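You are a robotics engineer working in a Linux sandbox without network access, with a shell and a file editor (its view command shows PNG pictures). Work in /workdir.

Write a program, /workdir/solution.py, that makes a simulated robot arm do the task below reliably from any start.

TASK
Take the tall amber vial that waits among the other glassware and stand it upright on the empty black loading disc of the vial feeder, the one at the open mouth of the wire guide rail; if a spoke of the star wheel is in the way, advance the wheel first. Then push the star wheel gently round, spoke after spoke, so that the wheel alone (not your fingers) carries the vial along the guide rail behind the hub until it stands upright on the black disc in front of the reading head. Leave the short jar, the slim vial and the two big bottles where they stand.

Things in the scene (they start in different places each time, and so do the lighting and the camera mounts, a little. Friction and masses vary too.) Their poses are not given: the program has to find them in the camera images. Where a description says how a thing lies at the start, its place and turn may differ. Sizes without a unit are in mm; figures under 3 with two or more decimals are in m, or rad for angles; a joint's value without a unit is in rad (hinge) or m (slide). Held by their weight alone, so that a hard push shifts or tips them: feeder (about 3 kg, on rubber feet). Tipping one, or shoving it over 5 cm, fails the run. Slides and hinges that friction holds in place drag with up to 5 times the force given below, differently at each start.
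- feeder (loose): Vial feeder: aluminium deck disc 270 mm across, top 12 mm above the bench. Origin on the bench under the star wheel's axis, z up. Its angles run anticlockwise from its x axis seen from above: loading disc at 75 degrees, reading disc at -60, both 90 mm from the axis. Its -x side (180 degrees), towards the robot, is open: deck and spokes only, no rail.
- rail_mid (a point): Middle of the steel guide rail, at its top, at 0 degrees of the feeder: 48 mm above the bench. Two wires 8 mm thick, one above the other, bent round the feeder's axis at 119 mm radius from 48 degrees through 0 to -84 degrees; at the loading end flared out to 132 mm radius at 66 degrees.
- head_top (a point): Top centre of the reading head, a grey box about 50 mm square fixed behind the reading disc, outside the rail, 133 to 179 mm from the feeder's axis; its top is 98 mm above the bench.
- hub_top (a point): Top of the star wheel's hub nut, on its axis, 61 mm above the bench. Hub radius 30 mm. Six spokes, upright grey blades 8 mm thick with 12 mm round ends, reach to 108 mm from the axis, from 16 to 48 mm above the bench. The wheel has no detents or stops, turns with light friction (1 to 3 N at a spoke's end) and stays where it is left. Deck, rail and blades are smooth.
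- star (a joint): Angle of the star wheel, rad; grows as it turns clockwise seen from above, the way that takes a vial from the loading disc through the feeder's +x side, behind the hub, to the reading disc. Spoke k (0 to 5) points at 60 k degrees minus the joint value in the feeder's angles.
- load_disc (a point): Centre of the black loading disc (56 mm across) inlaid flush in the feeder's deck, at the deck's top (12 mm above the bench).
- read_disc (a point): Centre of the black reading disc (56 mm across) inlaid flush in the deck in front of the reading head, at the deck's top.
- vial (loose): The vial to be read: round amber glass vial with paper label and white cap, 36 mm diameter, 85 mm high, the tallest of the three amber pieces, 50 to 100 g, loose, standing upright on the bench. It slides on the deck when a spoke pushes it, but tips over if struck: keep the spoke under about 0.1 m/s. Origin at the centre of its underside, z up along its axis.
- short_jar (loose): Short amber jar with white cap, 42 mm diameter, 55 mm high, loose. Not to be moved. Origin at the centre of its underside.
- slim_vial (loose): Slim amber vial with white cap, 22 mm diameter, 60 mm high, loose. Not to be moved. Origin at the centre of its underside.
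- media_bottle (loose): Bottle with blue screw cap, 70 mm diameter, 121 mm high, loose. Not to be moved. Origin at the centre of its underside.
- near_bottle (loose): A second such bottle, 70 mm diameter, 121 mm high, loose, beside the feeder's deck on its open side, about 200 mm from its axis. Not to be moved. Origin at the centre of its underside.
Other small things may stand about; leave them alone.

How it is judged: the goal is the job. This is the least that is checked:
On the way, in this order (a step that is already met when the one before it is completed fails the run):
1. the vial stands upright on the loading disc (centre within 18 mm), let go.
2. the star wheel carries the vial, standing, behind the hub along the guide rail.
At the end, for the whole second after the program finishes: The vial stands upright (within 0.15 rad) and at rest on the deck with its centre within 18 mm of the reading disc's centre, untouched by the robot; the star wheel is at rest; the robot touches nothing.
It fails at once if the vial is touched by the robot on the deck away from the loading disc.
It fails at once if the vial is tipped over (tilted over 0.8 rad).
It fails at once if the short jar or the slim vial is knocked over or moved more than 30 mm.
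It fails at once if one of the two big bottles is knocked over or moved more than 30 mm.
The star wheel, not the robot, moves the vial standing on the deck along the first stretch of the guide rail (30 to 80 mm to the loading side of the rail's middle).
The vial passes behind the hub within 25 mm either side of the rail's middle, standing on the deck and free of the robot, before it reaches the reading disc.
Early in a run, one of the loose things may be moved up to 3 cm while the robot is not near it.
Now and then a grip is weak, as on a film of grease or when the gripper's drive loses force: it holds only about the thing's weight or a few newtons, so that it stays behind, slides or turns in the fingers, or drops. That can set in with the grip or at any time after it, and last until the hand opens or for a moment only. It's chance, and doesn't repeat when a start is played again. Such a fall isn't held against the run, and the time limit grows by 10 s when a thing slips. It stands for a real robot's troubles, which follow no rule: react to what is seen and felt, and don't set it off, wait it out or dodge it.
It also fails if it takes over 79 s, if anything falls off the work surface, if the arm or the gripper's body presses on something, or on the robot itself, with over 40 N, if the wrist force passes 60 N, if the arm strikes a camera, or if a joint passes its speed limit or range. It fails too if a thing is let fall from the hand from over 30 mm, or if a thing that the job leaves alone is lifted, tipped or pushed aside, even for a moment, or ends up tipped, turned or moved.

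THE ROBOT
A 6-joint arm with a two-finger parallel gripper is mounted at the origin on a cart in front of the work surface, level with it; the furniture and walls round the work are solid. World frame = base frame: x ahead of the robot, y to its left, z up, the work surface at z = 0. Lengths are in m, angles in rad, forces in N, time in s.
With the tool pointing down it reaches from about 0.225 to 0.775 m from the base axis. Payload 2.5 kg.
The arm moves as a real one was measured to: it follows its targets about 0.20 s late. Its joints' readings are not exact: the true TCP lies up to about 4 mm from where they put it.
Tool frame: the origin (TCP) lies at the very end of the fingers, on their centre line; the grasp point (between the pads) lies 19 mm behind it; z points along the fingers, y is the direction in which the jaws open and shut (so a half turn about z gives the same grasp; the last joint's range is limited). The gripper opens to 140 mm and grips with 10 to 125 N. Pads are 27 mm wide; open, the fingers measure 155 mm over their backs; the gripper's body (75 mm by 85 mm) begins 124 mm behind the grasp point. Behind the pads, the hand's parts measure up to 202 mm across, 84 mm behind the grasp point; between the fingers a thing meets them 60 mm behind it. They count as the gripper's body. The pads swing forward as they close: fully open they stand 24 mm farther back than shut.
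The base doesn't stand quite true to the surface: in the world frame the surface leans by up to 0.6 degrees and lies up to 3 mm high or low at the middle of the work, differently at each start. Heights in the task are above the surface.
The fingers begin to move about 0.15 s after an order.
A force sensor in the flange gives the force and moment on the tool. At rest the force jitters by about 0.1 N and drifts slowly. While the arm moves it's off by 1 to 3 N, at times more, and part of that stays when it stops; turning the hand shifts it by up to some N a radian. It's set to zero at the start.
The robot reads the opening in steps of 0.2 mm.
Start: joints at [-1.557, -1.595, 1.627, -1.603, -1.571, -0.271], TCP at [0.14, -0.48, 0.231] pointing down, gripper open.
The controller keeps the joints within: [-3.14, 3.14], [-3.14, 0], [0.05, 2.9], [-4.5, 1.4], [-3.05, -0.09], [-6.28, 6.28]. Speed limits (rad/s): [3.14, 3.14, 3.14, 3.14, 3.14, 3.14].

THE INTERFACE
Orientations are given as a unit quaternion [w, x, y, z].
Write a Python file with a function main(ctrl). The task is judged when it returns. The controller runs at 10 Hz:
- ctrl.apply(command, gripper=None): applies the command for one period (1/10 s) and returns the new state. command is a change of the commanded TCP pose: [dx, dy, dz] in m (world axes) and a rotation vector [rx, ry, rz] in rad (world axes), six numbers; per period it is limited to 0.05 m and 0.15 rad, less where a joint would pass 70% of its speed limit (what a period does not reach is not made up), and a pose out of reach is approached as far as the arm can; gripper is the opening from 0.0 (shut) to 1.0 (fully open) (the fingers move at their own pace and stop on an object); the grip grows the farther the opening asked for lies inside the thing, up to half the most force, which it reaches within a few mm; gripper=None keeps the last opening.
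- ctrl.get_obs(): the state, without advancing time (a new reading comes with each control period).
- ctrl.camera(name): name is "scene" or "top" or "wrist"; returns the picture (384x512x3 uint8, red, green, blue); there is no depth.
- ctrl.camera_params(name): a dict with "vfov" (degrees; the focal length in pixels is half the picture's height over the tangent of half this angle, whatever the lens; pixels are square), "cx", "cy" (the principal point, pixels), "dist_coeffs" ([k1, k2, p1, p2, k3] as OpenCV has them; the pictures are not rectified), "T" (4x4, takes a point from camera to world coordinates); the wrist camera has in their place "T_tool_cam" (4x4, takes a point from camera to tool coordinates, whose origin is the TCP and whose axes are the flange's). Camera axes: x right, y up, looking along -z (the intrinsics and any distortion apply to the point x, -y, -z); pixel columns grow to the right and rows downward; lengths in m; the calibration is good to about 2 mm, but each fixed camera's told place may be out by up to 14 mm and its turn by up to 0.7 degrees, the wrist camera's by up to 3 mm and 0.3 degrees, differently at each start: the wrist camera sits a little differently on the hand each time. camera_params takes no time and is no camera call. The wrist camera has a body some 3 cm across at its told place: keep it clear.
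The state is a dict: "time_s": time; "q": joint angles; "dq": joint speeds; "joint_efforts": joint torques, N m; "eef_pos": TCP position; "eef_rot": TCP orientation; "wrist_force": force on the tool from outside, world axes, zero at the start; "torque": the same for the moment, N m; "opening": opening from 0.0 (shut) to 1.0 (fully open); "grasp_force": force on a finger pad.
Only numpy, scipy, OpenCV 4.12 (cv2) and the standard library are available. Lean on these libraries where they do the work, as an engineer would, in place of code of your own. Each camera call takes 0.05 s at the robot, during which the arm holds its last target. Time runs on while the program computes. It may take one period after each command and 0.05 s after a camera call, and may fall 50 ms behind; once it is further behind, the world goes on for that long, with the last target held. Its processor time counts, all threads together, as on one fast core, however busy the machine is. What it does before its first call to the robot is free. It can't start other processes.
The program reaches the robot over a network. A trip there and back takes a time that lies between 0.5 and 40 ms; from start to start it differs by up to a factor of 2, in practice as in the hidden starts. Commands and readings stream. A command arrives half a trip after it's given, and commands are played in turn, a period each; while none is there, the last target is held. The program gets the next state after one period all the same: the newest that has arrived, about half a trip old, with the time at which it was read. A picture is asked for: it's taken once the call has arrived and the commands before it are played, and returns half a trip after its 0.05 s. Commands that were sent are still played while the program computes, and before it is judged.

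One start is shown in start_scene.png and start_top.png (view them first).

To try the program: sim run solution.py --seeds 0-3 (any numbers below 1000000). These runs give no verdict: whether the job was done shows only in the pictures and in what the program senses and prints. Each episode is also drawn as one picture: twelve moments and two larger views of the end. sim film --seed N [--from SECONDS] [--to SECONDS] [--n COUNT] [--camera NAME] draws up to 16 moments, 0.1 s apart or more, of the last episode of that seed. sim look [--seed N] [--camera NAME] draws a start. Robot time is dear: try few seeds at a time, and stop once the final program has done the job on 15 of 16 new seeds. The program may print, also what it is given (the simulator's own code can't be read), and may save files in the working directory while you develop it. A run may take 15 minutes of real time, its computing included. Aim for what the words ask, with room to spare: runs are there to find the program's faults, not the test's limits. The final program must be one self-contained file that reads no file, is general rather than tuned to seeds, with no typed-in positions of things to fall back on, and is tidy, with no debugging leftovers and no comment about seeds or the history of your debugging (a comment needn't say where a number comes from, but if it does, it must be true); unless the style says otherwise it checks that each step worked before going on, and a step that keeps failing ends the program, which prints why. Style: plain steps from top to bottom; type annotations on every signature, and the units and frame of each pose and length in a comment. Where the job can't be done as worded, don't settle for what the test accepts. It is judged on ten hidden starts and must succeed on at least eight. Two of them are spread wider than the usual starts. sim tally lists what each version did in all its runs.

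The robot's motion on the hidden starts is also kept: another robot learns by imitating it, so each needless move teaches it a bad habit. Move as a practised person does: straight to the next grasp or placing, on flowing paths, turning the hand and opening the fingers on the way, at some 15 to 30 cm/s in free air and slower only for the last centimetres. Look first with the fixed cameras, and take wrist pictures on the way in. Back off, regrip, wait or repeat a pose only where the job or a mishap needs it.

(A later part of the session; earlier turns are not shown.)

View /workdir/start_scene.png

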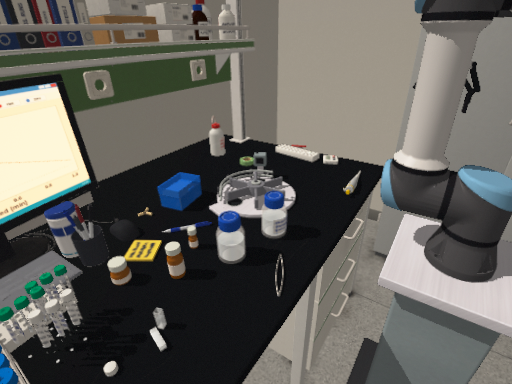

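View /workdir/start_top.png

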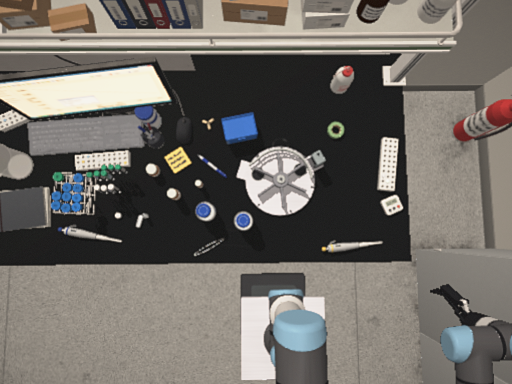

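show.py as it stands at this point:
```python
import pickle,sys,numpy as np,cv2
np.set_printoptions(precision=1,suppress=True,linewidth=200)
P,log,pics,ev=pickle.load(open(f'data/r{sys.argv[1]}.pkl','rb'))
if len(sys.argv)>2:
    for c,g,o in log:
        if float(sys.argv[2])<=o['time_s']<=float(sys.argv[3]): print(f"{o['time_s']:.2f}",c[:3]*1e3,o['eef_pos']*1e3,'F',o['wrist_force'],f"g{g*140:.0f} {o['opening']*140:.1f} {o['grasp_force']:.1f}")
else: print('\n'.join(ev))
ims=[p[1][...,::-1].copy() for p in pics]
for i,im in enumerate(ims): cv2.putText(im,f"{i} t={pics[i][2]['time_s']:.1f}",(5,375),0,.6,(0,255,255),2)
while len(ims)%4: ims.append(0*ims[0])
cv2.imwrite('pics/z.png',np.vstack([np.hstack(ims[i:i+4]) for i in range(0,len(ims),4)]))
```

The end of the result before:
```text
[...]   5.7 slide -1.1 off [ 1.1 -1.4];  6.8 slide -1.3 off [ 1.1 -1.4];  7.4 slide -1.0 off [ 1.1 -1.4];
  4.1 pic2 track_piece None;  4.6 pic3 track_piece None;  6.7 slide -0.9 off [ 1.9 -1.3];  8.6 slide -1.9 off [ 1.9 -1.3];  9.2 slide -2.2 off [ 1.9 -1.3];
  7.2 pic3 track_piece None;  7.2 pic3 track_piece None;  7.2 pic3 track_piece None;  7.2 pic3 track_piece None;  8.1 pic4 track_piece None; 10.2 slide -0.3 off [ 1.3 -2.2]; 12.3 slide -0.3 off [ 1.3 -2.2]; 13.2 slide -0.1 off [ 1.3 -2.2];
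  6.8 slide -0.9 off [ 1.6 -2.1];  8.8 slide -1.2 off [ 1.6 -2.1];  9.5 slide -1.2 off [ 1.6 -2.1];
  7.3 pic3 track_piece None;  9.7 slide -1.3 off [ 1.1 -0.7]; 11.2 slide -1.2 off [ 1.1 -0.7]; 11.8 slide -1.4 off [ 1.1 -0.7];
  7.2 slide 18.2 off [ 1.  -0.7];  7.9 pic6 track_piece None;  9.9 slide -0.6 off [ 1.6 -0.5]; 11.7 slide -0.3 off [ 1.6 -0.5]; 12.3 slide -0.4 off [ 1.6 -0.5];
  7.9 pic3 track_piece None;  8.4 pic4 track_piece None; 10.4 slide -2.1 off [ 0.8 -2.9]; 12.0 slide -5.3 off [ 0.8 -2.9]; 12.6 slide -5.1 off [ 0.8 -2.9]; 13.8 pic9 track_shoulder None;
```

```bash
cd /workdir; python3 show.py 8; python3 show.py 8 6 10; cp pics/z.png pics/y.png; python3 show.py 9;python3 show.py 9 9.3 14
```

View /workdir/pics/z.png

View /workdir/pics/y.png

```text
  0.0 pic0 track_feeder F(539.9,-6.1 z15.0 yaw12.9 sp35.1)
  0.0 pic0 find_glassware P85(589.8,392.6) P55(462.1,278.5) P60(531.7,253.8) P60(466.9,608.9) P121(433.3,421.0) P121(373.6,73.7)
  2.8 pic1 track_feeder F(544.1,-1.3 z2.2 yaw13.6 sp37.4)
  2.8 pic1 grasp_yaw 1.0791
  4.7 pic2 track_piece P85(604.1,403.2)
  4.7 pic2 track_piece P60(531.8,261.6)
  4.7 pic2 grasp_yaw 1.0791
  5.2 pic3 track_piece P85(603.7,402.3)
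  5.2 pic3 track_piece P60(531.5,260.8)
  5.2 pic3 grasp_yaw 1.0791
  6.7 pic4 track_shoulder [0.605  0.4029]
  6.7 pic4 carry_height 0.131
  7.2 pic5 track_shoulder [0.6056 0.409 ]
  7.2 slide 18.2 off [ 1.  -0.7]
  7.9 pic5 grasp_yaw 1.0791
  7.9 pic6 track_piece P85(603.1,401.6)
  7.9 pic6 track_piece None
  7.9 pic6 grasp_yaw 1.0791
  9.4 pic7 track_shoulder [0.6045 0.4029]
  9.4 pic7 carry_height 0.131
  9.9 pic8 track_shoulder [0.6042 0.4029]
  9.9 slide -0.6 off [ 1.6 -0.5]
 11.7 pic9 track_feeder F(542.4,-0.5 z2.8 yaw13.3 sp38.2)
 11.7 pic9 track_shoulder [0.553 0.113]
 11.7 slide -0.3 off [ 1.6 -0.5]
 12.3 pic10 track_shoulder [0.5456 0.0894]
 12.3 slide -0.4 off [ 1.6 -0.5]
 14.0 pic11 track_shoulder [0.5451 0.0898]
 19.0 pic12 track_feeder F(543.7,1.5 z3.6 yaw13.9 sp26.1)
 19.0 pic12 push_spoke F(543.7,1.5 z3.6 yaw13.9 sp26.1) 0.1492
 23.9 pic13 track_feeder F(543.3,2.1 z3.1 yaw13.6 sp14.9)
 23.9 pic13 push_spoke F(543.3,2.1 z3.1 yaw13.6 sp14.9) 0.145
 25.4 pic14 track_feeder F(542.9,1.6 z2.7 yaw13.4 sp15.6)
 25.4 pic14 track_shoulder [ 0.6108 -0.0649]
6.04 [-0.  -0.1 -7.4] [603.9 402.6  70.2] F [10.2  6.6 -0.5] g64 64.1 0.0
6.14 [-0.  -0.  -2.4] [603.8 402.4  60.1] F [10.6  6.8 -0.5] g64 64.1 0.0
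6.24 [0. 0. 0.] [603.6 402.3  53.4] F [10.5  7.1 -0.2] g64 64.1 0.0
6.34 [0. 0. 0.] [603.6 402.3  50.2] F [10.9  7.8  0. ] g64 64.1 0.0
6.44 [0. 0. 0.] [603.6 402.2  48.9] F [10.7  7.2 -0. ] g24 64.1 0.0
6.54 [0. 0. 0.] [603.6 402.2  48.4] F [10.8  7.1 -0. ] g24 58.1 0.0
6.64 [0. 0. 0.] [603.7 402.2  48.3] F [ 8.2  6.6 15.1] g24 33.6 22.2
6.74 [0. 0. 0.] [604.  402.4  48.8] F [10.4  7.   4.6] g24 31.0 63.5
6.92 [0. 0. 8.] [603.8 402.3  48.7] F [10.5  7.2 -0.8] g24 33.4 25.8
7.02 [ 0.  0. 16.] [603.5 402.2  51.4] F [10.6  7.4 -1.5] g24 35.2 2.2
7.12 [ 0.  0. 16.] [603.6 402.2  60.2] F [10.5  7.8 -1. ] g24 33.4 2.1
7.22 [ 0.  0. 16.] [603.7 402.3  73.3] F [ 9.6  7.3 -0.8] g24 33.4 1.6
7.38 [0. 0. 0.] [604.  402.5  95.4] F [10.6  6.9  0.2] g24 24.1 0.0
7.48 [ 0.   0.  -8.8] [604.  402.4 100.8] F [10.7  7.5  0.9] g64 24.1 0.0
7.58 [0. 0. 0.] [603.9 402.4  99.8] F [10.9  7.2  0.4] g64 29.9 0.0
7.68 [0. 0. 0.] [603.6 402.3  97.2] F [10.5  7.2 -0.1] g64 54.7 0.0
7.78 [0. 0. 8.] [603.6 402.2  96.2] F [10.7  7.4 -0.5] g64 64.1 0.0
7.88 [ 0.   0.  12.6] [603.5 402.2  98.8] F [10.9  7.1 -1. ] g64 64.1 0.0
8.05 [-0.1 -0.1  4.6] [603.8 402.3 110.6] F [10.8  7.2  0.2] g64 64.1 0.0
8.15 [-0.2 -0.2 -3.4] [603.7 402.3 115.5] F [10.6  6.8  0.3] g64 64.1 0.0
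8.25 [ -0.2  -0.2 -11.3] [603.7 402.2 117.1] F [10.7  7.   0.3] g64 64.1 0.0
8.35 [ -0.  -0. -12.] [603.6 402.  112.9] F [10.9  7.5  0.5] g64 64.1 0.0
8.45 [ -0.  -0. -12.] [603.4 401.9 104.1] F [10.3  7.6  0.5] g64 64.1 0.0
8.55 [ -0.  -0. -12.] [603.4 401.9  93.3] F [10.8  7.3  0.4] g64 64.1 0.0
8.65 [ -0.   -0.  -11.9] [603.3 401.8  81.8] F [10.6  7.6  0.2] g64 64.1 0.0
8.75 [-0.  -0.  -7.4] [603.2 401.7  70.1] F [10.5  7.9 -0.2] g64 64.1 0.0
8.85 [-0.  -0.  -2.3] [603.1 401.7  60. ] F [10.9  7.2 -0.9] g64 64.1 0.0
8.95 [0. 0. 0.] [603.  401.6  53.3] F [11.2  7.1 -0.5] g64 64.1 0.0
9.05 [0. 0. 0.] [603.  401.6  50.1] F [10.8  7.1 -0.3] g64 64.1 0.0
9.15 [0. 0. 0.] [603.  401.6  48.9] F [11.   7.2 -0. ] g24 64.1 0.0
9.25 [0. 0. 0.] [603.  401.6  48.4] F [10.4  7.2  0. ] g24 58.1 0.0
9.35 [0. 0. 0.] [603.  401.7  48.3] F [ 8.1  8.1 13.6] g24 33.6 21.3
9.45 [0. 0. 0.] [603.3 401.7  48.7] F [10.5  7.   4.3] g24 31.0 63.6
9.62 [0. 0. 8.] [603.2 401.7  48.8] F [11.   7.1  0. ] g24 31.0 63.3
9.72 [ 0.  0. 16.] [602.8 401.5  51.3] F [10.4  7.  -1.2] g24 31.0 63.2
9.82 [ 0.  0. 16.] [602.9 401.5  60.1] F [10.7  7.1 -1.5] g24 31.0 63.2
9.92 [ 0.  0. 16.] [603.1 401.7  73.3] F [10.8  7.6 -1.3] g24 31.0 63.2
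  0.0 pic0 track_feeder F(534.0,-11.7 z18.7 yaw11.9 sp5.1)
  0.0 pic0 find_glassware P85(558.9,396.9) P55(519.6,325.4) P60(431.3,307.2) P60(482.1,619.2) P121(431.0,419.7) P121(359.3,90.6)
  2.6 pic1 track_feeder F(525.6,-18.0 z3.0 yaw13.3 sp4.7)
  5.4 pic2 track_feeder F(524.3,-19.6 z3.8 yaw13.6 sp44.9)
  5.4 pic2 push_spoke F(524.3,-19.6 z3.8 yaw13.6 sp44.9) 0.1268
  6.1 pic2 grasp_yaw 0.3019
  7.9 pic3 track_piece P85(563.4,400.1)
  7.9 pic3 track_piece P55(506.5,320.7)
  7.9 pic3 track_piece None
  7.9 pic3 grasp_yaw 0.3019
  8.4 pic4 track_piece P85(564.1,400.5)
  8.4 pic4 track_piece P55(507.2,321.4)
  8.4 pic4 track_piece None
  8.4 pic4 grasp_yaw 0.3019
  9.9 pic5 track_shoulder [0.566 0.398]
  9.9 pic5 carry_height 0.126
 10.4 pic6 track_shoulder [0.5652 0.3983]
 10.4 slide -2.1 off [ 0.8 -2.9]
 12.0 pic7 track_feeder F(524.0,-20.6 z2.9 yaw12.9 sp47.1)
 12.0 pic7 track_shoulder [0.5317 0.0986]
 12.0 slide -5.3 off [ 0.8 -2.9]
 12.6 pic8 track_shoulder [0.5278 0.0693]
 12.6 slide -5.1 off [ 0.8 -2.9]
 13.8 pic9 track_shoulder None
9.33 [-0.  -0.  -2.2] [564.1 400.6  61.5] F [-3.1  4.7 -0.9] g64 64.1 0.0
9.43 [0. 0. 0.] [564.  400.5  54.9] F [-3.   4.1 -0.6] g64 64.1 0.0
9.53 [0. 0. 0.] [564.  400.5  51.8] F [-2.5  4.1 -0.1] g64 64.1 0.0
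9.63 [0. 0. 0.] [564.  400.4  50.6] F [-2.6  4.3 -0. ] g24 64.1 0.0
9.73 [0. 0. 0.] [564.1 400.4  50.1] F [-2.7  4.3  0.2] g24 58.1 0.0
9.83 [0. 0. 0.] [564.1 400.5  50. ] F [-3.8  1.8 11.5] g24 33.6 18.7
9.93 [0. 0. 0.] [564.4 400.6  50.4] F [-2.4  4.   4.5] g24 30.8 62.9
10.10 [0. 0. 8.] [564.2 400.5  50.4] F [-2.7  4.3 -1.1] g24 32.0 38.5
10.20 [ 0.  0. 16.] [563.8 400.4  53. ] F [-2.7  4.4 -1.9] g24 32.8 28.8
10.30 [ 0.  0. 16.] [563.9 400.4  61.8] F [-2.1  4.  -2.2] g24 32.8 28.6
10.40 [ 0.  0. 16.] [564.1 400.5  74.9] F [-2.2  4.6 -1.9] g24 32.8 28.6
10.57 [-0.8 -7.  12.3] [564.4 400.4  97.2] F [-2.8  5.3 -0.9] g24 32.8 28.6
10.67 [ -1.6 -13.9   8.3] [563.8 397.5 107.1] F [-2.5  5.  -2. ] g24 32.8 28.6
10.77 [ -2.4 -20.7   4.1] [562.9 389.6 116.7] F [-2.8  5.1 -0.4] g24 32.8 28.6
10.87 [ -3.  -26.8  -0.1] [561.5 375.5 124.2] F [-1.8  5.1  0.1] g24 32.8 28.6
10.97 [ -3.  -26.8  -0.1] [559.5 355.1 128.2] F [-2.5  5.  -0.1] g24 32.8 28.6
11.07 [ -3.  -26.8  -0.1] [557.  330.8 129.8] F [-3.4  5.4 -1.2] g24 32.8 28.6
11.17 [ -3.  -26.8  -0.1] [554.2 304.9 130.4] F [-2.6  4.6 -0.4] g24 32.8 28.6
11.27 [ -3.  -26.8  -0.1] [551.2 278.3 130.6] F [-2.3  4.9 -1.2] g24 32.8 28.6
11.37 [ -3.  -26.8  -0.1] [548.2 251.7 130.5] F [-2.4  3.7 -0.9] g24 32.8 28.6
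11.47 [ -3.  -26.8  -0.1] [545.1 224.9 130.5] F [-2.1  3.9 -0.1] g24 32.8 28.6
11.57 [ -3.  -26.8  -0.1] [542.1 198.1 130.4] F [-3.1  3.7 -0.9] g24 32.8 28.6
11.67 [ -2.7 -23.6  -0.1] [539.  171.4 130.3] F [-3.7  4.2 -2.2] g24 32.8 28.6
11.77 [ -2.2 -19.1  -0.1] [536.1 146.  130.2] F [-1.9  4.2 -1.3] g24 32.8 28.6
11.87 [ -1.7 -14.6  -0. ] [533.3 123.4 130.1] F [-2.8  3.6  0.2] g24 32.8 28.6
11.97 [ -1.2 -10.2  -0. ] [531.  104.6 130. ] F [-2.5  3.7 -0.6] g24 32.8 28.6
12.13 [-1.  -6.3 -7. ] [528.4  84.  129.7] F [-2.7  4.6 -0.6] g24 32.8 28.6
12.23 [ -0.4   0.  -11.8] [527.5  77.2 127. ] F [-2.2  3.6 -0.4] g24 32.8 28.6
12.33 [-0.2  1.  -8.1] [526.8  73.2 120. ] F [-2.   4.4 -0.5] g24 32.8 28.6
12.43 [ -0.    0.2 -12. ] [526.3  71.9 111.5] F [-2.5  4.2 -0.5] g24 32.8 28.6
12.53 [ -0.    0.1 -11.1] [526.1  71.6 101.6] F [-2.4  4.1 -0.9] g24 32.8 28.6
12.63 [-0.   0.1 -6.6] [525.9  71.7  91. ] F [-2.2  4.4 -1.3] g24 32.8 28.6
12.81 [-0.  0. -6.] [525.6  71.9  77.3] F [-3.   4.2 -1. ] g24 32.8 28.6
12.91 [-0.  0. -6.] [525.7  71.9  72.4] F [-2.5  4.1 -0.4] g24 32.8 28.6
13.01 [-0.   0.  -1.3] [525.7  71.9  67. ] F [-2.3  4.3 -1.1] g24 32.8 28.6
13.11 [ 0.   0.  -1.2] [525.6  71.9  62.9] F [-3.2  4.3  2.2] g24 32.8 28.9
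13.21 [0.  0.  4.3] [526.3  71.9  61.4] F [-5.2  4.4 18.3] g64 31.0 63.1
13.31 [0. 0. 0.] [526.   71.9  61.6] F [-2.6  3.7 -0.6] g64 37.0 0.0
13.41 [0. 0. 0.] [525.7  71.9  62.1] F [-2.8  4.2 -0.1] g64 61.5 0.0
13.51 [0. 0. 8.] [525.7  72.   62.8] F [-2.6  4.1 -0.9] g64 64.1 0.0
13.61 [ 0.  0. 16.] [525.6  71.9  66.1] F [-2.2  4.4 -1.4] g64 64.1 0.0
13.71 [ 0.   0.  17.1] [525.6  71.9  75.1] F [-2.3  3.8 -1.4] g64 64.1 0.0
13.81 [ 0.   0.  12.6] [525.9  71.9  88.5] F [-2.2  4.3 -0.3] g64 64.1 0.0
```

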